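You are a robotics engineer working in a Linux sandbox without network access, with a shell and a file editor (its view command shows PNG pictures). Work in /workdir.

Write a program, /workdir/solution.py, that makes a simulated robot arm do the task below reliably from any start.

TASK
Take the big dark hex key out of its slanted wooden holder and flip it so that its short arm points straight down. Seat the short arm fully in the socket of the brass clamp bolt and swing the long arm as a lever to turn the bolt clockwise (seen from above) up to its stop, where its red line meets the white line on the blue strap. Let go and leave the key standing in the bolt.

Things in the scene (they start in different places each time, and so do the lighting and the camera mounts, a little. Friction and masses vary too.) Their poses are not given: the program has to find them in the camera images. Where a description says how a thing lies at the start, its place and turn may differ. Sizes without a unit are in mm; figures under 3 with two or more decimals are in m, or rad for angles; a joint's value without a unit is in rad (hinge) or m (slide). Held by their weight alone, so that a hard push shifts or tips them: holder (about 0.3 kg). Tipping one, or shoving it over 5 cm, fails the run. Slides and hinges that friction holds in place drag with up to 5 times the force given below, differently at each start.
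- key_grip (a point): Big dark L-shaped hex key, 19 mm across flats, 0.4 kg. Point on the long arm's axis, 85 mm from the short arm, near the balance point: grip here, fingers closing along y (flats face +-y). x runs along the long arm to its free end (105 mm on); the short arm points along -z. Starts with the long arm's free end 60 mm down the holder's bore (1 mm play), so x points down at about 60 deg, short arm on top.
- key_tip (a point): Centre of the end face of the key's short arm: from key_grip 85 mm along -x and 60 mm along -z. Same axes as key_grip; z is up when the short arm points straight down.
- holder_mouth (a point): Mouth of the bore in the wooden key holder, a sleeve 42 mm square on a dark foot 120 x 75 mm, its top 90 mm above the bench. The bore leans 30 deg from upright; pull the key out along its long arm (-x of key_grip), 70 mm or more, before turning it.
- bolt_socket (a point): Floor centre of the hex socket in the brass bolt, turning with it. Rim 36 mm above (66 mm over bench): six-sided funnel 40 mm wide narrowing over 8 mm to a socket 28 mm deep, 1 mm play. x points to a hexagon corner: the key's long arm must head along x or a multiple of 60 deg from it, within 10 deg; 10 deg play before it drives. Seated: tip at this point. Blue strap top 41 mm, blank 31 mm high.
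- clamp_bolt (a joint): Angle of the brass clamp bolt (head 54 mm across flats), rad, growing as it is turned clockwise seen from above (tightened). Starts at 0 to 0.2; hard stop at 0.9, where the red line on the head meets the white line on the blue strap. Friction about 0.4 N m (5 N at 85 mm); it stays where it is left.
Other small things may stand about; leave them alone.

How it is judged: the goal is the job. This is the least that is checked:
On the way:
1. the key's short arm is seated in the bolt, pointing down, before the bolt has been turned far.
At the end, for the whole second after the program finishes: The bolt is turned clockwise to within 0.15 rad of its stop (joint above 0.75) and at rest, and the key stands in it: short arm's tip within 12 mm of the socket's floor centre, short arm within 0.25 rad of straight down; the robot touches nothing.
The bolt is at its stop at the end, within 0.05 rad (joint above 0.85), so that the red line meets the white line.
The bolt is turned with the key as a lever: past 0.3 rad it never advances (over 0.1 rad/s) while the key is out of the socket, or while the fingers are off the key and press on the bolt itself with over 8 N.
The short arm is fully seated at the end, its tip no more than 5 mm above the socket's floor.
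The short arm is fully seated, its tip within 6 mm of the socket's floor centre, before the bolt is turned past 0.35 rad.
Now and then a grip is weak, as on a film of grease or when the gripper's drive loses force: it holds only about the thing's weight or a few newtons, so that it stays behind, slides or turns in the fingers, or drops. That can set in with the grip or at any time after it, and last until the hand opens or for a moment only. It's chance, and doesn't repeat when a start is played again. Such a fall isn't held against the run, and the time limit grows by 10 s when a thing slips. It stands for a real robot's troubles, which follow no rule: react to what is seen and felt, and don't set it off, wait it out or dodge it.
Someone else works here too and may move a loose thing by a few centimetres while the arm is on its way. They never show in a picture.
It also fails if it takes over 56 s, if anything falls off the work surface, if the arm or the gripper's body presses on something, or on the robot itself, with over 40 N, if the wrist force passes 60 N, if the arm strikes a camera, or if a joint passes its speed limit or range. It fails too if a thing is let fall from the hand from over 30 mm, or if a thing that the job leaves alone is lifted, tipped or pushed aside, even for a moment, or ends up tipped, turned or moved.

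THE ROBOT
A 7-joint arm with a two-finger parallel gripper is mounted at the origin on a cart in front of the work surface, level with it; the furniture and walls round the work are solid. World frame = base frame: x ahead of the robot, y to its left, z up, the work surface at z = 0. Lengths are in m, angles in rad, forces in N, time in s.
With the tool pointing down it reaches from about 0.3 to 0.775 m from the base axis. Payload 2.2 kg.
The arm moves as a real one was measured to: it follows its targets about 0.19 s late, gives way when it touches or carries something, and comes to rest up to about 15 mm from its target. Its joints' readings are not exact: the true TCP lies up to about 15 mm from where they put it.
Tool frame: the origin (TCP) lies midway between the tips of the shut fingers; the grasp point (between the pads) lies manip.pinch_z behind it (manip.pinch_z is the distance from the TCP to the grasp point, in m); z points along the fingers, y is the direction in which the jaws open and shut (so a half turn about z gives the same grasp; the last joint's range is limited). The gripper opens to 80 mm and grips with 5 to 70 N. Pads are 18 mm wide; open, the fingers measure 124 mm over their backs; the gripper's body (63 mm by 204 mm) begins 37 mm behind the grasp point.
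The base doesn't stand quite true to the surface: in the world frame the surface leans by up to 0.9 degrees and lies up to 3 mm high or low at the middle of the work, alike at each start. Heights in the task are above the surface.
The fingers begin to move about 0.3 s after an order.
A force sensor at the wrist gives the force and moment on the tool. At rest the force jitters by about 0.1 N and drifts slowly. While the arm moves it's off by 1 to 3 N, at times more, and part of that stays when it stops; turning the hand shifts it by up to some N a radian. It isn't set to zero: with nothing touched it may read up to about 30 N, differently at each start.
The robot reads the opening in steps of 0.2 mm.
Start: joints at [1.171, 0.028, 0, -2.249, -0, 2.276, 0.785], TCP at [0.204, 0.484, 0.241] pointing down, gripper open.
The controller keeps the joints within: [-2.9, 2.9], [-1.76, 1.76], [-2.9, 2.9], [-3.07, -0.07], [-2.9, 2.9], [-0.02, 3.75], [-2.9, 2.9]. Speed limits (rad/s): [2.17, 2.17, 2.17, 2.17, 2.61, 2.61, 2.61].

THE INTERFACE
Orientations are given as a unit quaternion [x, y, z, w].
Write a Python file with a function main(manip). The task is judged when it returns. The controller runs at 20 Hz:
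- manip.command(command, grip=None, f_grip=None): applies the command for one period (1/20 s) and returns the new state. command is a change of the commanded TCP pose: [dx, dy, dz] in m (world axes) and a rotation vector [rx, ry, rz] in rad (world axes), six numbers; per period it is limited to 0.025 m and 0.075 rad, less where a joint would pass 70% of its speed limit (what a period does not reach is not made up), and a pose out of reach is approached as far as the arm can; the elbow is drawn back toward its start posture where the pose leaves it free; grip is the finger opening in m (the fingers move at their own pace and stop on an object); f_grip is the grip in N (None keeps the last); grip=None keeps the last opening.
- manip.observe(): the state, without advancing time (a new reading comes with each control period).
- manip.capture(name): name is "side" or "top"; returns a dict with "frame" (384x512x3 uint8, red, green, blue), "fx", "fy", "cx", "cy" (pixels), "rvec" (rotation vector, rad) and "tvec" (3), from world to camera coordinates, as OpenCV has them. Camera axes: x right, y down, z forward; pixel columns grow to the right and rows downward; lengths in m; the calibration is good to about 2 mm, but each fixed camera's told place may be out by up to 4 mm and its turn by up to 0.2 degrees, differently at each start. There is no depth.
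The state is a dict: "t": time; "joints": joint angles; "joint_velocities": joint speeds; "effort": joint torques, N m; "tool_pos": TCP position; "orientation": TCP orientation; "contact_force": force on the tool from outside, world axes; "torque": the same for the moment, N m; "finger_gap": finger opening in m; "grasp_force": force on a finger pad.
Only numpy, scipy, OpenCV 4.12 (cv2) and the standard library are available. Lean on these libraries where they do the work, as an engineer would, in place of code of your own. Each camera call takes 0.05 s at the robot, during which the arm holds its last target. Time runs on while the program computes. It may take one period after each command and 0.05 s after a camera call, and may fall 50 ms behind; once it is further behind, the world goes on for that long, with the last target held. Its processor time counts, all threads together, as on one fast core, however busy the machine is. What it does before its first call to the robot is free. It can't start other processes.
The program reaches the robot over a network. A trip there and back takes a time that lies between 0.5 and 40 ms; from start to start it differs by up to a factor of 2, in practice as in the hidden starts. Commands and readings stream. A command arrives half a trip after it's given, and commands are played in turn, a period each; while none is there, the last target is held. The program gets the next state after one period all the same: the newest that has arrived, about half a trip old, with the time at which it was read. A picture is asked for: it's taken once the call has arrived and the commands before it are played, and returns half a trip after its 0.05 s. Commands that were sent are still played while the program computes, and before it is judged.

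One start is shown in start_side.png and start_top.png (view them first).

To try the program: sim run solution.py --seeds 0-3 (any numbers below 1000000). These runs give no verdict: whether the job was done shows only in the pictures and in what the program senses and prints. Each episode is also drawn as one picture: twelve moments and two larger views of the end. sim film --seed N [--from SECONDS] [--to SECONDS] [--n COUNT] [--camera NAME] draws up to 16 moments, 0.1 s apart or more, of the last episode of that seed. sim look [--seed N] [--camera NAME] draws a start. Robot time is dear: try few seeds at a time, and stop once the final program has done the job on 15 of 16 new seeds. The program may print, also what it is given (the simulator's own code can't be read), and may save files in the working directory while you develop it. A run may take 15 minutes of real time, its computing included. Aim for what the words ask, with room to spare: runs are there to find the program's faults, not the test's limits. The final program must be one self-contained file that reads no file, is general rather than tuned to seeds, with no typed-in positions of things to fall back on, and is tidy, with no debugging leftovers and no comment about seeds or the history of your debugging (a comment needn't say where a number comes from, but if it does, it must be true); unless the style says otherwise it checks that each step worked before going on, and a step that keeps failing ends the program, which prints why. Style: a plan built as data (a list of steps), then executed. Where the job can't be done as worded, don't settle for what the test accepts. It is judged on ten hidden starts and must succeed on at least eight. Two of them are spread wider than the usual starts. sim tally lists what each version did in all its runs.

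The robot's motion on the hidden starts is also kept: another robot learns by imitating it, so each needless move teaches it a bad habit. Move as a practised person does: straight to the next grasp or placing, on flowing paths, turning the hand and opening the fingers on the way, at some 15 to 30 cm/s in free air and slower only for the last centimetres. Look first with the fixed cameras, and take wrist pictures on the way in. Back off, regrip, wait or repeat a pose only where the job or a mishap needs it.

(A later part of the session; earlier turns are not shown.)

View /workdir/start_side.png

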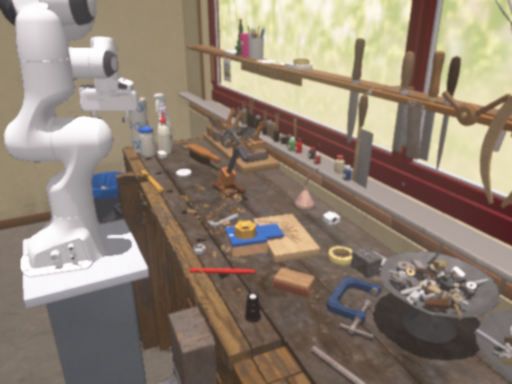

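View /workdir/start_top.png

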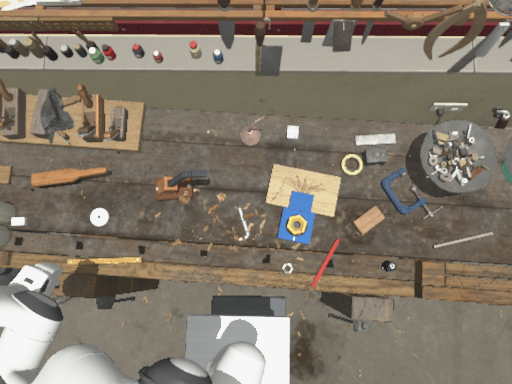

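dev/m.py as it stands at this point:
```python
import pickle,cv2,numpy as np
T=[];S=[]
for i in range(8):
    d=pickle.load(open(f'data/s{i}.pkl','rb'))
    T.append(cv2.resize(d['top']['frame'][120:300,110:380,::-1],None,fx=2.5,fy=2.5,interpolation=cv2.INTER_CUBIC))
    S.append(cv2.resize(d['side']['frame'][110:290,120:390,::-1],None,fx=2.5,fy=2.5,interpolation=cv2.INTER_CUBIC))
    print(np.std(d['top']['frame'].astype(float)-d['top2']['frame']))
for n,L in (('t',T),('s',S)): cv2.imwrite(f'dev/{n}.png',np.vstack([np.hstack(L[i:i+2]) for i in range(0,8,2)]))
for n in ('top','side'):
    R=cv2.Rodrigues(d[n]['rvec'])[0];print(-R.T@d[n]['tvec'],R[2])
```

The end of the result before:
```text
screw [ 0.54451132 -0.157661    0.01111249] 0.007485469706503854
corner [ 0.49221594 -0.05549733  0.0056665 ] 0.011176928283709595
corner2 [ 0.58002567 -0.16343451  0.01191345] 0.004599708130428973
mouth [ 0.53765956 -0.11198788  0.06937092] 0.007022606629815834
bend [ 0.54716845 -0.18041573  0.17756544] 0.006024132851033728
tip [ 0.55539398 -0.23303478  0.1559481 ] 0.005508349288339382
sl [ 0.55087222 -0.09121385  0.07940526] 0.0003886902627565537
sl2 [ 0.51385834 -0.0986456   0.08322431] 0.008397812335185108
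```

```bash
cd /workdir; cat > dev/vis.py <<'E'
import cv2
import numpy as np
from scipy.optimize import differential_evolution, minimize
from scipy.spatial import ConvexHull
from scipy.spatial.transform import Rotation as Rot

class Solid:
    """A convex body: its face planes and its edges."""
    def __init__(self, corners):
        self.corners = np.asarray(corners, float)
        hull = ConvexHull(self.corners)
        self.planes = hull.equations
        rows = [(np.intersect1d(hull.simplices[a], hull.simplices[b]), a, b)
                for a, near in enumerate(hull.neighbors) for b in near
                if a < b and self.planes[a, :3] @ self.planes[b, :3] < 0.999]
        self.edges = self.corners[[r[0] for r in rows]]
        self.sides = np.array([r[1:] for r in rows])
        self.planes_u = np.unique(self.planes.round(7), axis=0)

    def hides(self, eye, points):
        n, d = self.planes_u[:, :3], self.planes_u[:, 3]
        out = points @ n.T + d + 3e-4
        rate = (eye - points) @ n.T
        t = -out / np.where(np.abs(rate) < 1e-9, 1e-9, rate)
        enter = np.where(rate < 0, t, 0).max(1)
        leave = np.where(rate >= 0, t, 1).min(1)
        return enter < leave

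def box(x, y, z):
    return np.array([(a, b, c) for a in x for b in y for c in z], float)

def pose(p=(0,0,0), r=(0,0,0)):
    T=np.eye(4);T[:3,3]=p;T[:3,:3]=Rot.from_rotvec(r).as_matrix();return T
def apply(T,P): return P@T[:3,:3].T+T[:3,3]

def key_solids():
    a=np.radians(np.arange(6)*60.);r=0.0095/np.cos(np.pi/6);u,y=r*np.cos(a),r*np.sin(a)
    B=0.018
    def ring(th,ext=0): # th 0: long arm, pi/2: short arm
        c=np.array([-0.085+B,0,-B]);n=np.array([-np.sin(th),0,np.cos(th)]);t=np.array([-np.cos(th),0,-np.sin(th)])
        return c+np.outer(B+u,n)+np.outer(y,[0,1,0])+ext*t
    rings=[ring(0,-(0.19-B))]+[ring(t) for t in np.linspace(0,np.pi/2,3)]+[ring(np.pi/2,0.06-B)]
    return [np.vstack(rings[i:i+2]) for i in range(len(rings)-1)]

class View:
    def __init__(s,c):
        s.R=cv2.Rodrigues(np.asarray(c['rvec'],float))[0];s.t=np.array(c['tvec']);s.f=np.array([c['fx'],c['fy']]);s.c=np.array([c['cx'],c['cy']])
        s.eye=-s.R.T@s.t;s.rgb=c['frame']
        g=np.log(cv2.GaussianBlur(s.rgb.astype('f4'),(0,0),0.6)+15)
        M=np.array([[1/3,1/3,1/3],[1.5,0,-1.5],[-.75,1.5,-.75]],'f4')
        s.feat=cv2.transform(g,M)
        s.gx=cv2.Sobel(s.feat,-1,1,0,ksize=1,scale=.5);s.gy=cv2.Sobel(s.feat,-1,0,1,ksize=1,scale=.5)
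    def project(s,P):
        Q=P@s.R.T+s.t;return Q[...,:2]/Q[...,2:]*s.f+s.c
    def ground(s,uv,z):
        d=np.append((np.asarray(uv)-s.c)/s.f,1)@s.R;return s.eye+d*(z-s.eye[2])/d[2]

RUN=4
def outline(view,solids,T,others=(),step=0.004,crease=True):
    eye=apply(np.linalg.inv(T),view.eye);P=[];D=[]
    for s in solids:
        front=(s.planes[:,:3]@eye+s.planes[:,3]>0)[s.sides]
        for (a,b),f in zip(s.edges,front):
            if f.sum()==0 or (f.sum()==2 and not crease): continue
            n=int(round(np.linalg.norm(b-a)/step/RUN))*RUN
            if n==0: continue
            P.append(a+np.outer((np.arange(n)+.5)/n,b-a));D.append(np.tile(b-a,(n,1)))
    P=np.vstack(P);D=np.vstack(D)
    hid=np.zeros(len(P),bool)
    for s in solids: hid|=s.hides(eye,P)
    for S,To in others:
        Ti=np.linalg.inv(To)
        for s in S: hid|=s.hides(apply(Ti,view.eye),apply(Ti@T,P))
    keep=np.repeat(hid.reshape(-1,RUN).sum(1)<=1,RUN)
    return P[keep],D[keep]

def edge_score(view,P,D,Ts,shift=0):
    W=P@Ts[:,:3,:3].transpose(0,2,1)+Ts[:,None,:3,3]
    uv=view.project(W);t=view.project(W[:,::RUN]+0.01*D[::RUN]@Ts[:,:3,:3].transpose(0,2,1))-uv[:,::RUN]
    t/=np.linalg.norm(t,axis=-1,keepdims=True)+1e-9
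    uv=(uv+shift).astype('f4')
    gx,gy=[cv2.remap(g,uv,None,cv2.INTER_CUBIC).reshape(len(Ts),-1,RUN,3).mean(2) for g in (view.gx,view.gy)]
    g=np.linalg.norm(gx*t[...,1:]-gy*t[...,:1],axis=-1)
    return np.log1p(g/0.08).sum(1)
def draw(view,items,cen,r=40,z=8):
    x,y=np.round(view.project(cen)).astype(int);x=np.clip(x,r,512-r);y=np.clip(y,r,384-r)
    im=cv2.resize(view.rgb[y-r:y+r,x-r:x+r,::-1],None,fx=z,fy=z,interpolation=cv2.INTER_CUBIC)
    for W,col in items:
        for u in view.project(W): cv2.circle(im,tuple(np.round((u-[x-r,y-r]+.5)*z-.5).astype(int)),1,col,-1)
    return im
E
cat > dev/geo.py <<'E'
import sys,pickle;sys.path.insert(0,'dev')
from vis import *
def holder(g):
    hf,mx,mz,tilt=g
    # frame: origin under the foot centre, x = lean direction
    M=pose((mx,0,mz),(0,np.radians(30),0))
    K=M@pose((0,0,0),(0,tilt,0))@pose((0,0,0.045))@pose(r=(0,np.pi/2,0))@pose(r=(np.pi,0,0))
    return [Solid(box((-.06,.06),(-.0375,.0375),(0,hf))),Solid(apply(M,box((-.021,.021),(-.021,.021),(-.09,0))))]+[Solid(apply(K,k)) for k in key_solids()]
def Ts(x):
    T=np.tile(np.eye(4),(x.shape[1],1,1));T[:,:2,3]=x[:2].T;T[:,:3,:3]=Rot.from_euler('z',x[2]).as_matrix();return T
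init={0:(159,205),1:(277,186),2:(281,198),3:(300,201),4:(170,189),5:(298,231),6:(158,186),7:(283,223)}
V=[];X=[]
g=np.array([.013,.003,.079,0]);S=holder(g)
for i in range(8):
    d=pickle.load(open(f'data/s{i}.pkl','rb'));v=[View(d[n]) for n in('top','side')];V.append(v)
    p=v[0].ground(init[i],.013);x=np.array([p[0],p[1],-np.pi/2]);xs=[]
    for k,(rp,ra) in zip((0,0,1),((.02,.6),(.005,.1),(.012,.03))):
        P,D=outline(v[k],S,Ts(x[:,None])[0]);r=np.array([rp,rp,ra])
        x=differential_evolution(lambda x:-edge_score(v[k],P,D,Ts(x)),list(zip(x-r,x+r)),vectorized=True,updating='deferred',popsize=40,maxiter=40,polish=False,rng=0).x;xs.append(x)
    X.append(xs[1:]);print(i,xs[1].round(4),(xs[2]-xs[1]).round(4))
def total(g,refit=True):
    S=holder(g);s=0
    for v,xs in zip(V,X):
        for k in (0,1):
            P,D=outline(v[k],S,Ts(xs[k][:,None])[0]);r=np.array([.003,.003,.02]);x=xs[k]
            res=differential_evolution(lambda x:-edge_score(v[k],P,D,Ts(x)),list(zip(x-r,x+r)),vectorized=True,updating='deferred',popsize=12,maxiter=12,polish=False,rng=0,tol=1e-4);s-=res.fun/len(P)*4
            if refit: xs[k]=res.x
    return s/16
for it in range(2):
  for j,st in ((1,.002),(2,.002),(0,.002),(3,.015)):
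    c=g[j]+st*np.arange(-3,4);sc=[]
    for a in c: h=g.copy();h[j]=a;sc.append(total(h,False))
    g[j]=c[np.argmax(sc)];total(g);print(j,g,np.round(sc,3))
S=holder(g);ims=[]
for v,xs in list(zip(V,X))[:8]:
    ims.append(np.vstack([draw(v[k],[(apply(Ts(xs[k][:,None])[0],outline(v[k],S,Ts(xs[k][:,None])[0])[0]),(0,255,0))],apply(Ts(xs[k][:,None])[0],np.array([.04,0,.09])),r=42,z=5) for k in (0,1)]))
cv2.imwrite('dev/g.png',np.vstack([np.hstack(ims[:4]),np.hstack(ims[4:])]))
print(np.array(X)[:,0].round(4).tolist())
E
time python3 dev/geo.py
```

View /workdir/dev/g.png

```text
0 [ 0.4992  0.2611 -1.1775] [-0.0037 -0.0005  0.0052]
1 [ 0.5335 -0.1153 -1.4236] [ 0.0018 -0.0071  0.0061]
2 [ 0.5106 -0.1424 -1.4633] [-0.0016  0.002  -0.0045]
3 [ 0.4951 -0.2057 -1.4702] [-0.0008 -0.0039 -0.0199]
4 [ 0.5685  0.1998 -1.6014] [ 0.0024 -0.0027  0.0054]
5 [ 0.406  -0.204  -1.8831] [ 0.0007  0.0012 -0.0032]
6 [ 0.5379  0.2475 -1.4453] [0.0049 0.0038 0.0148]
7 [ 0.4201 -0.173  -1.6909] [-0.0035  0.0021  0.0005]
1 [0.013 0.007 0.079 0.   ] [0.992 1.01  1.023 1.033 1.036 1.038 1.033]
2 [0.013 0.007 0.075 0.   ] [1.05  1.058 1.051 1.043 1.034 1.021 0.996]
0 [0.013 0.007 0.075 0.   ] [1.056 1.057 1.058 1.062 1.057 1.048 1.04 ]
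3 [0.013 0.007 0.075 0.015] [1.038 1.046 1.055 1.063 1.065 1.065 1.061]
1 [0.013 0.005 0.075 0.015] [1.049 1.066 1.067 1.065 1.057 1.05  1.039]
2 [0.013 0.005 0.075 0.015] [1.046 1.058 1.066 1.067 1.058 1.05  1.036]
0 [0.013 0.005 0.075 0.015] [1.066 1.064 1.064 1.067 1.062 1.052 1.044]
3 [0.013 0.005 0.075 0.03 ] [1.045 1.054 1.061 1.067 1.069 1.066 1.059]
[[0.4994, 0.2633, -1.1708], [0.5322, -0.1073, -1.4146], [0.5114, -0.1416, -1.459], [0.4954, -0.2051, -1.4656], [0.57, 0.2009, -1.5927], [0.4065, -0.2033, -1.8817], [0.539, 0.2498, -1.4343], [0.4201, -0.1725, -1.6856]]

real	0m34.575s
user	0m34.933s
sys	0m0.120s
```

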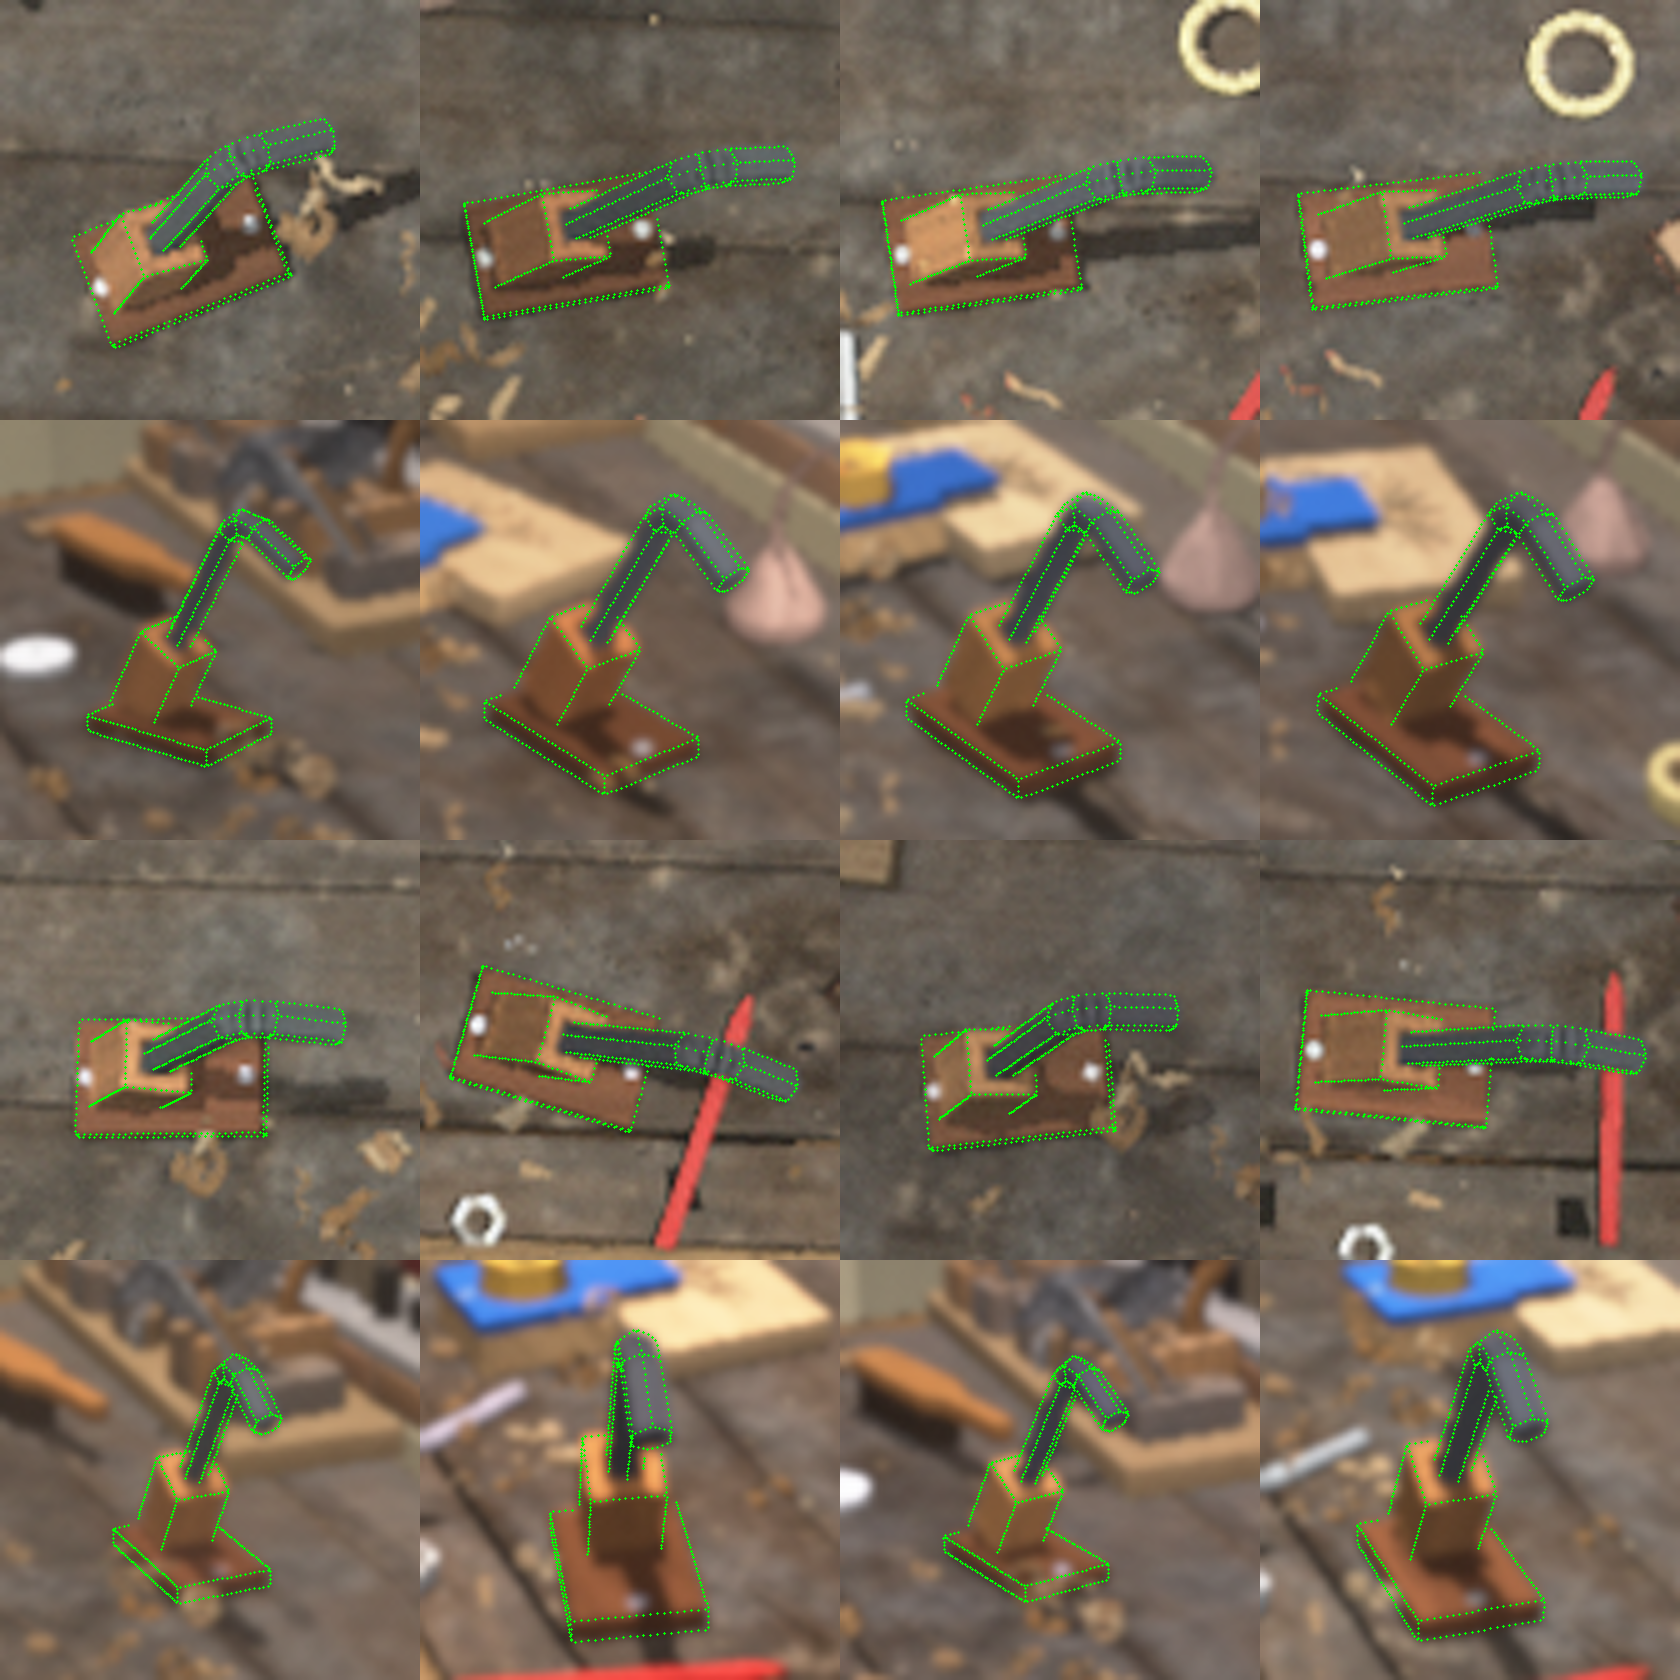

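```bash
cd /workdir; cat > dev/exp1.py <<'E'
import numpy as np, pickle
from scipy.spatial.transform import Rotation as Rot
H={59886:(0,[0.4994, 0.2633, -1.1708],(.453,-.147,-.24)),68290:(1,[0.5322, -0.1073, -1.4146],(.476,.154,.25)),64178:(4,[0.57, 0.2009, -1.5927],(.467,-.188,-.3)),63749:(5,[0.4065, -0.2033, -1.8817],(.484,.118,-.05))}
def pose(p=(0,0,0), r=(0,0,0)):
    T=np.eye(4);T[:3,3]=p;T[:3,:3]=Rot.from_rotvec(r).as_matrix();return T
def main(m):
    log=[];shots=[]
    def shot(tag):
        shots.append((tag,m.observe(),m.capture('top'),m.capture('side')))
    shot('start');seed,h,b=H[int(abs(shots[0][2]['tvec'][0])*1e6)]
    s=m.observe();cur=[s['tool_pos'].copy(),Rot.from_quat(s['orientation'])]
    def go(T,dur,hold=12,grip=None):
        p0,r0=cur;p1=T[:3,3];dr=(Rot.from_matrix(T[:3,:3])*r0.inv()).as_rotvec();n=int(dur*20)
        for i in range(1,n+hold+1):
            u=min(i/n,1);u=u**3*(10-15*u+6*u*u);p=p0+(p1-p0)*u;r=Rot.from_rotvec(dr*u)*r0
            s=m.command(np.r_[p-cur[0],(r*cur[1].inv()).as_rotvec()],grip=grip);cur[:]=p,r;log.append((s,p,r.as_quat()))
    K=pose((h[0],h[1],0),(0,0,h[2]))@pose((.005,0,.076),(0,np.radians(30)+.03,0))@pose((0,0,0.045))@pose(r=(0,np.pi/2,0))@pose(r=(np.pi,0,0))
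    G=pose(r=(np.pi,0,0))@pose(r=(0,np.radians(15),0))@pose((0,0,.0088))
    A=K@G@pose((0,0,-.06))
    go(pose((0,0,.1))@A,2.5 if h[1]>0 else 4,hold=0);shot('mid')
    go(A,1.2);shot('pre')
    go(pose((0,0,.13))@A,1.5,grip=.019);shot('up')
    for hd in (120,70):
        B=pose((b[0],b[1],.066+.02),(0,0,b[2]+np.radians(hd)))@pose((.085,0,.06))@G
        go(B,2.5 if hd==120 else 1.5);shot('hover%d'%hd)
    pickle.dump((log,shots),open(f'/workdir/data/e1_{seed}.pkl','wb'))
E
sim run dev/exp1.py --seeds 0-1
cat > dev/a1.py <<'E'
import pickle,cv2,numpy as np
from scipy.spatial.transform import Rotation as Rot
np.set_printoptions(precision=3,suppress=True,linewidth=200)
rows=[]
for sd in (0,1):
    log,shots=pickle.load(open(f'data/e1_{sd}.pkl','rb'))
    for s,p,q in log[::6]: print('%.2f'%s['t'],p,((s['tool_pos']-p)*1e3).round(1),(Rot.from_quat(s['orientation'])*Rot.from_quat(q).inv()).as_rotvec(),(s['contact_force']-log[0][0]['contact_force']).round(1),(s['torque']-log[0][0]['torque']).round(2),s['joints'].round(2),round(s['finger_gap'],4))
    for k,(a,b,c,d) in ((2,(90,330,100,340)),(3,(40,280,130,370))):
        rows.append(np.hstack([cv2.resize(sh[k]['frame'][a:b,c:d,::-1],None,fx=1.8,fy=1.8,interpolation=cv2.INTER_CUBIC) for sh in shots[2:]]))
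cv2.imwrite('dev/g.png',np.vstack(rows))
E
python3 dev/a1.py
```

View /workdir/dev/g.png

```text
seed 0: ran (13.54 s)
  peaks (forces smoothed over 0.04 s; joint_speed as a share of its limit): {'wrist_N': 0.76, 'joint_speed': 0.56}
seed 1: ran (15.09 s)
  peaks (forces smoothed over 0.04 s; joint_speed as a share of its limit): {'wrist_N': 0.66, 'joint_speed': 0.39}
seed 0 drawn, picture: /workdir/pics/film_10_0.png
seed 1 drawn, picture: /workdir/pics/film_10_1.png
2 run
0.16 [0.205 0.484 0.242] [0. 0. 0.] [ 0. -0. -0.] [0. 0. 0.] [0. 0. 0.] [ 1.17  0.03  0.   -2.25 -0.    2.28  0.79] 0.0805
0.46 [0.211 0.479 0.242] [-6.1  4.6 -0.2] [ 0.017 -0.    -0.017] [ 0.  -0.3  0.3] [0.   0.02 0.01] [ 1.17  0.03 -0.   -2.25  0.    2.28  0.79] 0.0805
0.76 [0.238 0.459 0.243] [-21.8  14.7  -2.1] [ 0.065  0.001 -0.062] [-2.6 -1.1  1.1] [0.07 0.03 0.  ] [ 1.16  0.03 -0.01 -2.25 -0.01  2.25  0.74] 0.0805
1.06 [0.287 0.423 0.245] [-35.5  20.9   0.2] [ 0.104 -0.002 -0.1  ] [-0.7  1.3  0.1] [0.26 0.04 0.01] [ 1.12  0.03 -0.05 -2.21 -0.07  2.15  0.62] 0.0805
1.36 [0.351 0.377 0.247] [-42.8  25.    1.2] [ 0.129 -0.006 -0.121] [-0.4  3.2 -1.7] [0.54 0.08 0.04] [ 1.06  0.07 -0.09 -2.15 -0.19  2.02  0.43] 0.0805
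1.66 [0.414 0.33  0.249] [-41.   24.3   0.3] [ 0.132 -0.01  -0.117] [ 0.6 -0.2  1.1] [0.83 0.17 0.09] [ 1.01  0.13 -0.13 -2.08 -0.34  1.93  0.22] 0.0805
1.96 [0.463 0.294 0.25 ] [-31.1  18.2  -1. ] [ 0.111 -0.011 -0.09 ] [ 1.5 -1.9 -0.5] [1.04 0.3  0.15] [ 0.96  0.19 -0.17 -2.02 -0.5   1.89  0.05] 0.0805
2.26 [0.49  0.274 0.251] [-17.3   8.5  -1.7] [ 0.071 -0.008 -0.052] [0.6 0.2 0.7] [1.17 0.43 0.18] [ 0.93  0.24 -0.2  -1.99 -0.62  1.89 -0.07] 0.0805
2.56 [0.497 0.269 0.252] [-6.4  0.9 -1.3] [ 0.034 -0.006 -0.021] [-0.2 -0.5  0.1] [1.22 0.49 0.19] [ 0.92  0.26 -0.21 -1.98 -0.67  1.89 -0.12] 0.0805
2.97 [0.497 0.269 0.245] [-4.   0.2  5.3] [ 0.026 -0.005 -0.011] [-0.4 -0.2  0.2] [1.24 0.52 0.18] [ 0.92  0.26 -0.21 -1.97 -0.68  1.89 -0.13] 0.0805
3.27 [0.497 0.269 0.209] [-4.8 -0.8 29.7] [ 0.011  0.007 -0.009] [-0.1 -0.5  1.1] [1.21 0.51 0.16] [ 0.92  0.28 -0.21 -1.97 -0.68  1.89 -0.13] 0.0805
3.57 [0.497 0.269 0.167] [-3.2  1.  30.8] [ 0.005  0.015 -0.005] [-0.3 -2.1 -0.5] [1.28 0.51 0.18] [ 0.92  0.36 -0.22 -1.98 -0.68  1.96 -0.1 ] 0.0805
3.87 [0.497 0.269 0.152] [-3.  -0.1  8.2] [-0.003  0.018 -0.007] [ 0.1 -0.2 -1.3] [1.33 0.52 0.17] [ 0.91  0.43 -0.22 -1.98 -0.69  2.01 -0.06] 0.0805
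4.17 [0.497 0.269 0.152] [-2.4 -1.3  1.8] [-0.004  0.018 -0.008] [-0.7 -0.5 -0.3] [1.3  0.5  0.17] [ 0.91  0.44 -0.23 -1.98 -0.69  2.02 -0.05] 0.0805
4.47 [0.497 0.269 0.152] [-1.4 -2.   1.9] [-0.002  0.017 -0.01 ] [-0.5 -0.1 -0.9] [1.29 0.5  0.18] [ 0.91  0.44 -0.23 -1.98 -0.69  2.03 -0.05] 0.0805
4.88 [0.497 0.269 0.156] [-1.  -2.1 -2.3] [-0.003  0.015 -0.009] [-0.6 -0.5 -0.5] [1.29 0.51 0.17] [ 0.92  0.44 -0.23 -1.98 -0.69  2.03 -0.05] 0.0805
5.17 [0.497 0.269 0.186] [  1.   -0.8 -26.4] [ 0.002  0.006 -0.009] [-1.1 -2.2 -1.5] [1.29 0.55 0.16] [ 0.93  0.43 -0.24 -1.98 -0.69  2.03 -0.05] 0.0598
5.47 [0.497 0.269 0.233] [  4.6   1.5 -37.6] [ 0.011 -0.01  -0.008] [-0.7 -0.5 -0.3] [1.28 0.54 0.18] [ 0.93  0.37 -0.25 -1.97 -0.69  1.98 -0.08] 0.0299
5.78 [0.497 0.269 0.27 ] [  5.4   1.4 -24.7] [ 0.011 -0.017 -0.004] [-0.3 -1.6  0.4] [1.25 0.54 0.18] [ 0.94  0.29 -0.25 -1.95 -0.69  1.9  -0.13] 0.019
6.08 [0.497 0.269 0.282] [ 5.1  0.1 -6.8] [ 0.013 -0.02  -0.001] [-0.5  0.4  0.3] [1.24 0.54 0.19] [ 0.95  0.25 -0.25 -1.94 -0.69  1.86 -0.16] 0.019
6.38 [0.497 0.269 0.282] [ 5.  -0.4 -3.5] [ 0.013 -0.02  -0.   ] [-0.  -0.2 -1. ] [1.27 0.56 0.18] [ 0.95  0.24 -0.25 -1.94 -0.69  1.85 -0.17] 0.019
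6.67 [0.497 0.269 0.282] [ 4.8 -0.3 -3.5] [ 0.013 -0.019 -0.   ] [-0.2 -0.3 -0.3] [1.27 0.56 0.19] [ 0.95  0.24 -0.25 -1.94 -0.69  1.85 -0.17] 0.019
7.08 [0.496 0.266 0.28 ] [ 5.   3.  -2.3] [ 0.004 -0.022  0.001] [-0.3 -0.2 -0.6] [1.27 0.56 0.19] [ 0.95  0.24 -0.25 -1.94 -0.69  1.85 -0.17] 0.019
7.38 [0.492 0.244 0.271] [ 9.8 19.3  6.1] [-0.06  -0.039 -0.001] [ 0.3  0.4 -0.3] [1.26 0.53 0.19] [ 0.94  0.24 -0.25 -1.94 -0.69  1.85 -0.17] 0.019
7.67 [0.482 0.196 0.25 ] [17.9 37.5 12. ] [-0.124 -0.051 -0.001] [-2.1  0.5 -0.7] [1.21 0.46 0.18] [ 0.88  0.18 -0.25 -2.04 -0.65  1.95 -0.19] 0.019
7.97 [0.468 0.128 0.22 ] [25.1 44.8 15.7] [-0.16  -0.054  0.001] [-1.7 -0.1 -0.6] [0.95 0.3  0.13] [ 0.77  0.07 -0.3  -2.23 -0.57  2.16 -0.3 ] 0.019
8.28 [0.453 0.054 0.188] [23.  41.1 16.3] [-0.165 -0.042  0.001] [ 0.4 -0.1 -0.1] [0.54 0.14 0.07] [ 0.64 -0.02 -0.38 -2.42 -0.4   2.38 -0.55] 0.019
8.57 [ 0.44  -0.009  0.161] [13.3 31.4 14.6] [-0.132 -0.019  0.002] [ 0.2 -1.3 -2.2] [ 0.07 -0.03  0.01] [ 0.53 -0.05 -0.47 -2.54 -0.1   2.49 -0.96] 0.019
8.88 [ 0.432 -0.049  0.144] [ 6.5 18.7 14.1] [-0.076 -0.031 -0.002] [-0.9 -0.9 -1.3] [-0.29 -0.11 -0.03] [ 0.42 -0.02 -0.52 -2.56  0.2   2.49 -1.33] 0.019
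9.18 [ 0.429 -0.063  0.138] [-1.5  3.2  4.4] [-0.037 -0.021 -0.007] [-0.6 -0.8  0.1] [-0.45 -0.09 -0.03] [ 0.33  0.02 -0.52 -2.55  0.34  2.45 -1.52] 0.019
9.47 [ 0.429 -0.063  0.137] [-0.7 -1.5  1.2] [-0.023 -0.014 -0.006] [-0.1 -0.3  0.4] [-0.45 -0.13 -0.04] [ 0.27  0.05 -0.47 -2.53  0.36  2.44 -1.56] 0.019
9.78 [ 0.429 -0.063  0.137] [-0.1 -0.   0.9] [-0.021 -0.014 -0.003] [-0.6 -0.5  0.4] [-0.46 -0.12 -0.04] [ 0.22  0.05 -0.42 -2.53  0.36  2.44 -1.56] 0.019
10.18 [ 0.429 -0.063  0.137] [-0.7 -0.2  0.7] [-0.019 -0.014  0.003] [-0.4 -0.3  0.3] [-0.46 -0.12 -0.03] [ 0.16  0.05 -0.37 -2.53  0.36  2.44 -1.56] 0.019
10.48 [ 0.44  -0.065  0.137] [-10.    0.9   1.5] [-0.014 -0.014  0.112] [ 0.1 -0.1  0.4] [-0.45 -0.09 -0.03] [ 0.13  0.05 -0.33 -2.53  0.38  2.44 -1.55] 0.019
10.78 [ 0.465 -0.069  0.137] [-20.    3.    4.7] [-0.002 -0.005  0.213] [-2.3 -1.6  0.5] [-0.52 -0.01 -0.03] [ 0.09  0.06 -0.3  -2.5   0.43  2.45 -1.4 ] 0.019
11.08 [ 0.49  -0.073  0.137] [-18.6   3.    5.2] [-0.005 -0.005  0.204] [-0.1 -1.1 -1.2] [-0.54  0.13 -0.02] [ 0.07  0.1  -0.27 -2.47  0.51  2.52 -1.16] 0.019
11.38 [ 0.501 -0.074  0.137] [-9.6  2.2  4. ] [-0.006 -0.     0.102] [-0.2 -0.7  0.2] [-0.5   0.24 -0.02] [ 0.06  0.14 -0.23 -2.44  0.54  2.59 -0.94] 0.019
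11.68 [ 0.501 -0.074  0.137] [-3.8  1.4  2.9] [-0.003  0.004  0.032] [ 0.3 -0.4  0.9] [-0.5   0.28 -0.  ] [ 0.03  0.15 -0.2  -2.43  0.55  2.6  -0.87] 0.019
11.98 [ 0.501 -0.074  0.137] [-3.3  1.1  2.8] [0.001 0.004 0.022] [ 0.6 -0.1  0.3] [-0.51  0.28  0.01] [-0.    0.15 -0.17 -2.43  0.55  2.61 -0.86] 0.019
0.16 [0.205 0.484 0.242] [ 0. -0. -0.] [ 0. -0. -0.] [0. 0. 0.] [0. 0. 0.] [ 1.17  0.03  0.   -2.25 -0.    2.28  0.79] 0.0805
0.46 [0.206 0.481 0.242] [-1.9  3.4 -0. ] [ 0.004 -0.001 -0.003] [-0.4 -0.4 -0.2] [0.   0.01 0.  ] [ 1.17  0.03  0.   -2.25  0.    2.28  0.79] 0.0805
0.76 [0.215 0.465 0.242] [-6.4 17.3 -0.5] [ 0.025 -0.003 -0.021] [-0.6  0.7 -1. ] [ 0.03  0.02 -0.  ] [ 1.17  0.03 -0.   -2.25 -0.    2.28  0.78] 0.0805
1.06 [0.234 0.431 0.243] [-10.8  32.8  -4.3] [ 0.041 -0.001 -0.036] [-1.4 -0.5  0.7] [ 0.07  0.   -0.  ] [ 1.15  0.02 -0.02 -2.26 -0.01  2.25  0.73] 0.0805
1.36 [0.263 0.379 0.244] [-15.2  44.7  -4.4] [ 0.053 -0.004 -0.049] [0.8 0.4 0.7] [ 0.15 -0.01  0.01] [ 1.11 -0.03 -0.06 -2.3  -0.04  2.2   0.64] 0.0805
1.66 [0.301 0.311 0.245] [-18.7  53.2  -4.1] [ 0.064 -0.008 -0.059] [-0.9  2.6 -1.2] [ 0.24 -0.02  0.  ] [ 1.05 -0.08 -0.1  -2.35 -0.11  2.13  0.52] 0.0805
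1.96 [0.345 0.232 0.246] [-20.7  57.6  -3.8] [ 0.072 -0.013 -0.066] [ 0.2  0.5 -0.5] [ 0.36 -0.03  0.02] [ 0.96 -0.13 -0.16 -2.4  -0.22  2.07  0.38] 0.0805
2.26 [0.391 0.151 0.247] [-21.2  57.4  -3.5] [ 0.078 -0.018 -0.068] [2.7 2.  0.1] [ 0.48 -0.03  0.04] [ 0.85 -0.15 -0.22 -2.42 -0.36  2.03  0.22] 0.0805
2.56 [0.434 0.072 0.249] [-22.1  51.9  -0.8] [ 0.08  -0.022 -0.064] [ 0.6  2.  -1.9] [ 0.6  -0.02  0.05] [ 0.73 -0.15 -0.26 -2.43 -0.51  2.03  0.06] 0.0805
2.86 [0.472 0.004 0.25 ] [-28.6  40.9   2.7] [ 0.064 -0.014 -0.062] [ 1.4  0.8 -1.1] [0.69 0.03 0.04] [ 0.61 -0.13 -0.3  -2.42 -0.66  2.04 -0.07] 0.0805
3.16 [ 0.502 -0.048  0.251] [-24.8  31.8   3.1] [ 0.052 -0.014 -0.052] [ 1.5 -0.8  0.1] [0.79 0.03 0.06] [ 0.5  -0.08 -0.32 -2.38 -0.78  2.09 -0.17] 0.0805
3.46 [ 0.52  -0.082  0.251] [-18.2  21.    2.5] [ 0.035 -0.011 -0.041] [0.1 0.  0.9] [0.86 0.07 0.07] [ 0.42 -0.02 -0.33 -2.34 -0.87  2.13 -0.23] 0.0805
3.76 [ 0.529 -0.098  0.251] [-11.4   9.7   2. ] [ 0.019 -0.007 -0.032] [ 1.   0.6 -0.8] [0.9  0.08 0.07] [ 0.36  0.02 -0.33 -2.3  -0.92  2.16 -0.26] 0.0805
4.06 [ 0.531 -0.101  0.252] [-6.6  2.3  1.6] [ 0.007 -0.005 -0.026] [ 0.5  0.8 -0. ] [0.93 0.09 0.07] [ 0.33  0.04 -0.32 -2.28 -0.94  2.17 -0.28] 0.0805
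4.47 [ 0.531 -0.101  0.245] [-5.2  1.9  7.7] [ 0.003 -0.004 -0.022] [-0.1  0.5  0.1] [0.93 0.1  0.06] [ 0.3   0.05 -0.29 -2.28 -0.95  2.17 -0.28] 0.0805
4.78 [ 0.531 -0.101  0.209] [-2.8  1.3 32. ] [ 0.003  0.004 -0.008] [0.5 0.1 1.2] [0.9  0.1  0.07] [ 0.28  0.07 -0.27 -2.28 -0.96  2.2  -0.27] 0.0805
5.08 [ 0.531 -0.101  0.167] [-1.3  0.6 33.3] [ 0.001  0.007 -0.004] [-0.8  0.9 -0.1] [0.94 0.11 0.06] [ 0.26  0.16 -0.26 -2.28 -1.    2.27 -0.2 ] 0.0805
5.38 [ 0.531 -0.101  0.152] [-3.6  0.5  9.5] [-0.002  0.014 -0.006] [-0.2  0.  -1.8] [0.99 0.1  0.07] [ 0.25  0.24 -0.26 -2.28 -1.04  2.32 -0.13] 0.0805
5.67 [ 0.531 -0.101  0.152] [-4.3  0.4  2. ] [-0.004  0.016 -0.007] [0.3 0.7 0.1] [0.95 0.09 0.06] [ 0.25  0.26 -0.26 -2.28 -1.05  2.32 -0.11] 0.0805
5.97 [ 0.531 -0.101  0.152] [-3.4  0.4  2.7] [-0.004  0.014 -0.007] [-0.2  0.4  0.2] [0.95 0.09 0.08] [ 0.24  0.26 -0.26 -2.28 -1.05  2.32 -0.11] 0.0805
6.39 [ 0.531 -0.101  0.156] [-3.3  0.4 -1.9] [-0.003  0.014 -0.007] [-0.3  0.5  0.2] [0.96 0.11 0.07] [ 0.24  0.26 -0.25 -2.28 -1.05  2.32 -0.11] 0.0805
6.69 [ 0.531 -0.101  0.186] [  0.9   0.7 -26.2] [-0.002  0.002 -0.007] [-0.7 -0.5  0.6] [0.98 0.12 0.06] [ 0.24  0.25 -0.25 -2.27 -1.05  2.32 -0.11] 0.0607
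6.99 [ 0.531 -0.101  0.233] [  6.9  -0.3 -38.9] [-0.007 -0.017  0.003] [ 0.2  0.2 -0.7] [0.96 0.13 0.07] [ 0.24  0.19 -0.24 -2.27 -1.04  2.29 -0.16] 0.0306
7.29 [ 0.531 -0.101  0.27 ] [  7.6  -0.2 -26.2] [-0.009 -0.022  0.004] [ 0.3 -1.5 -0.1] [0.92 0.13 0.07] [ 0.23  0.09 -0.22 -2.26 -0.99  2.21 -0.25] 0.019
7.59 [ 0.531 -0.101  0.282] [ 5.8  0.1 -7.1] [-0.006 -0.025  0.007] [-0.1  0.3  0.1] [0.91 0.14 0.06] [ 0.22  0.03 -0.2  -2.25 -0.96  2.17 -0.31] 0.019
7.89 [ 0.531 -0.101  0.282] [ 5.2  0.2 -2.9] [-0.005 -0.024  0.008] [0.5 0.3 0. ] [0.95 0.15 0.06] [ 0.2   0.02 -0.18 -2.25 -0.96  2.16 -0.32] 0.019
8.19 [ 0.531 -0.101  0.282] [ 5.1  0.2 -3. ] [-0.005 -0.024  0.008] [0.4 0.6 0.2] [0.95 0.14 0.06] [ 0.18  0.02 -0.17 -2.25 -0.96  2.16 -0.32] 0.019
8.61 [ 0.53  -0.098  0.28 ] [ 6.1 -2.4 -1.9] [-0.012 -0.028  0.003] [0.4 0.6 0.3] [0.93 0.15 0.07] [ 0.17  0.02 -0.15 -2.25 -0.96  2.16 -0.32] 0.019
8.91 [ 0.523 -0.077  0.271] [ 12.7 -15.9   5.3] [-0.054 -0.043 -0.026] [-0.9 -0.4 -0.8] [0.87 0.13 0.07] [ 0.16  0.02 -0.13 -2.25 -0.93  2.16 -0.34] 0.019
9.21 [ 0.506 -0.031  0.25 ] [ 20.1 -32.7  12.6] [-0.113 -0.052 -0.069] [0.9 0.2 1.9] [0.79 0.09 0.08] [ 0.16  0.01 -0.1  -2.28 -0.83  2.18 -0.42] 0.019
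9.51 [0.482 0.034 0.22 ] [ 24.5 -44.2  16.8] [-0.144 -0.065 -0.091] [-0.5  0.1 -0.6] [0.59 0.05 0.08] [ 0.17 -0.01 -0.05 -2.34 -0.65  2.25 -0.57] 0.019
9.81 [0.456 0.105 0.188] [ 22.4 -44.5  19.1] [-0.149 -0.064 -0.093] [ 2.3 -1.1  2.6] [ 0.35 -0.03  0.1 ] [ 0.21 -0.02 -0.01 -2.4  -0.38  2.33 -0.78] 0.019
10.11 [0.434 0.165 0.161] [ 14.1 -37.2  21.6] [-0.125 -0.053 -0.076] [0.9 0.6 1.4] [ 0.08 -0.12  0.12] [ 0.27  0.    0.03 -2.45 -0.08  2.38 -1.03] 0.019
10.41 [0.42  0.203 0.144] [  6.  -24.2  14.6] [-0.082 -0.028 -0.046] [ 0.6 -0.1 -0.6] [-0.11 -0.27  0.13] [ 0.3   0.05  0.07 -2.45  0.17  2.41 -1.25] 0.019
10.71 [0.415 0.216 0.138] [ -1.6 -11.5   5.9] [-0.038 -0.005 -0.017] [ 0.2 -0.   0.7] [-0.22 -0.33  0.13] [ 0.31  0.1   0.1  -2.44  0.3   2.41 -1.37] 0.019
11.01 [0.415 0.216 0.137] [-2.1 -5.7  2.8] [-0.017  0.003 -0.004] [ 0.2  0.3 -0.3] [-0.27 -0.36  0.13] [ 0.31  0.11  0.1  -2.44  0.33  2.41 -1.41] 0.019
11.31 [0.415 0.216 0.137] [-2.  -5.1  2.9] [-0.015  0.003 -0.003] [ 0.4  0.4 -0.2] [-0.29 -0.36  0.13] [ 0.31  0.11  0.1  -2.43  0.34  2.41 -1.41] 0.019
11.72 [0.416 0.217 0.137] [-2.9 -4.6  2.9] [-0.015  0.003  0.005] [ 0.5 -0.  -0. ] [-0.29 -0.36  0.13] [ 0.31  0.11  0.1  -2.43  0.34  2.41 -1.41] 0.019
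12.03 [0.426 0.22  0.137] [-11.2  -7.    3.6] [-0.007  0.002  0.116] [ 1.3 -0.4 -0.1] [-0.3  -0.33  0.15] [ 0.31  0.11  0.1  -2.43  0.35  2.42 -1.4 ] 0.019
12.32 [0.45  0.229 0.137] [-18.7 -10.6   4.5] [-0.005 -0.004  0.219] [ 1.5 -0.8 -0.8] [-0.36 -0.26  0.12] [ 0.32  0.13  0.09 -2.41  0.4   2.47 -1.25] 0.019
12.62 [0.473 0.237 0.137] [-17.6 -10.    4.8] [-0.006 -0.006  0.211] [ 0.3 -0.2  0.5] [-0.4  -0.14  0.06] [ 0.34  0.17  0.08 -2.38  0.44  2.55 -0.99] 0.019
12.93 [0.484 0.241 0.137] [-9.1 -6.1  4. ] [-0.007 -0.002  0.104] [1.7 0.1 1.3] [-0.39 -0.05  0.02] [ 0.37  0.2   0.06 -2.35  0.45  2.62 -0.76] 0.019
13.22 [0.485 0.241 0.137] [-3.4 -3.6  3.1] [-0.006  0.003  0.03 ] [ 0.4 -0.1  0.1] [-0.38 -0.    0.02] [ 0.37  0.21  0.06 -2.34  0.45  2.63 -0.67] 0.019
13.53 [0.485 0.241 0.137] [-3.  -3.5  3.1] [-0.005  0.004  0.021] [ 0.3  0.1 -0.1] [-0.38  0.01  0.02] [ 0.37  0.21  0.06 -2.34  0.45  2.63 -0.66] 0.019
```

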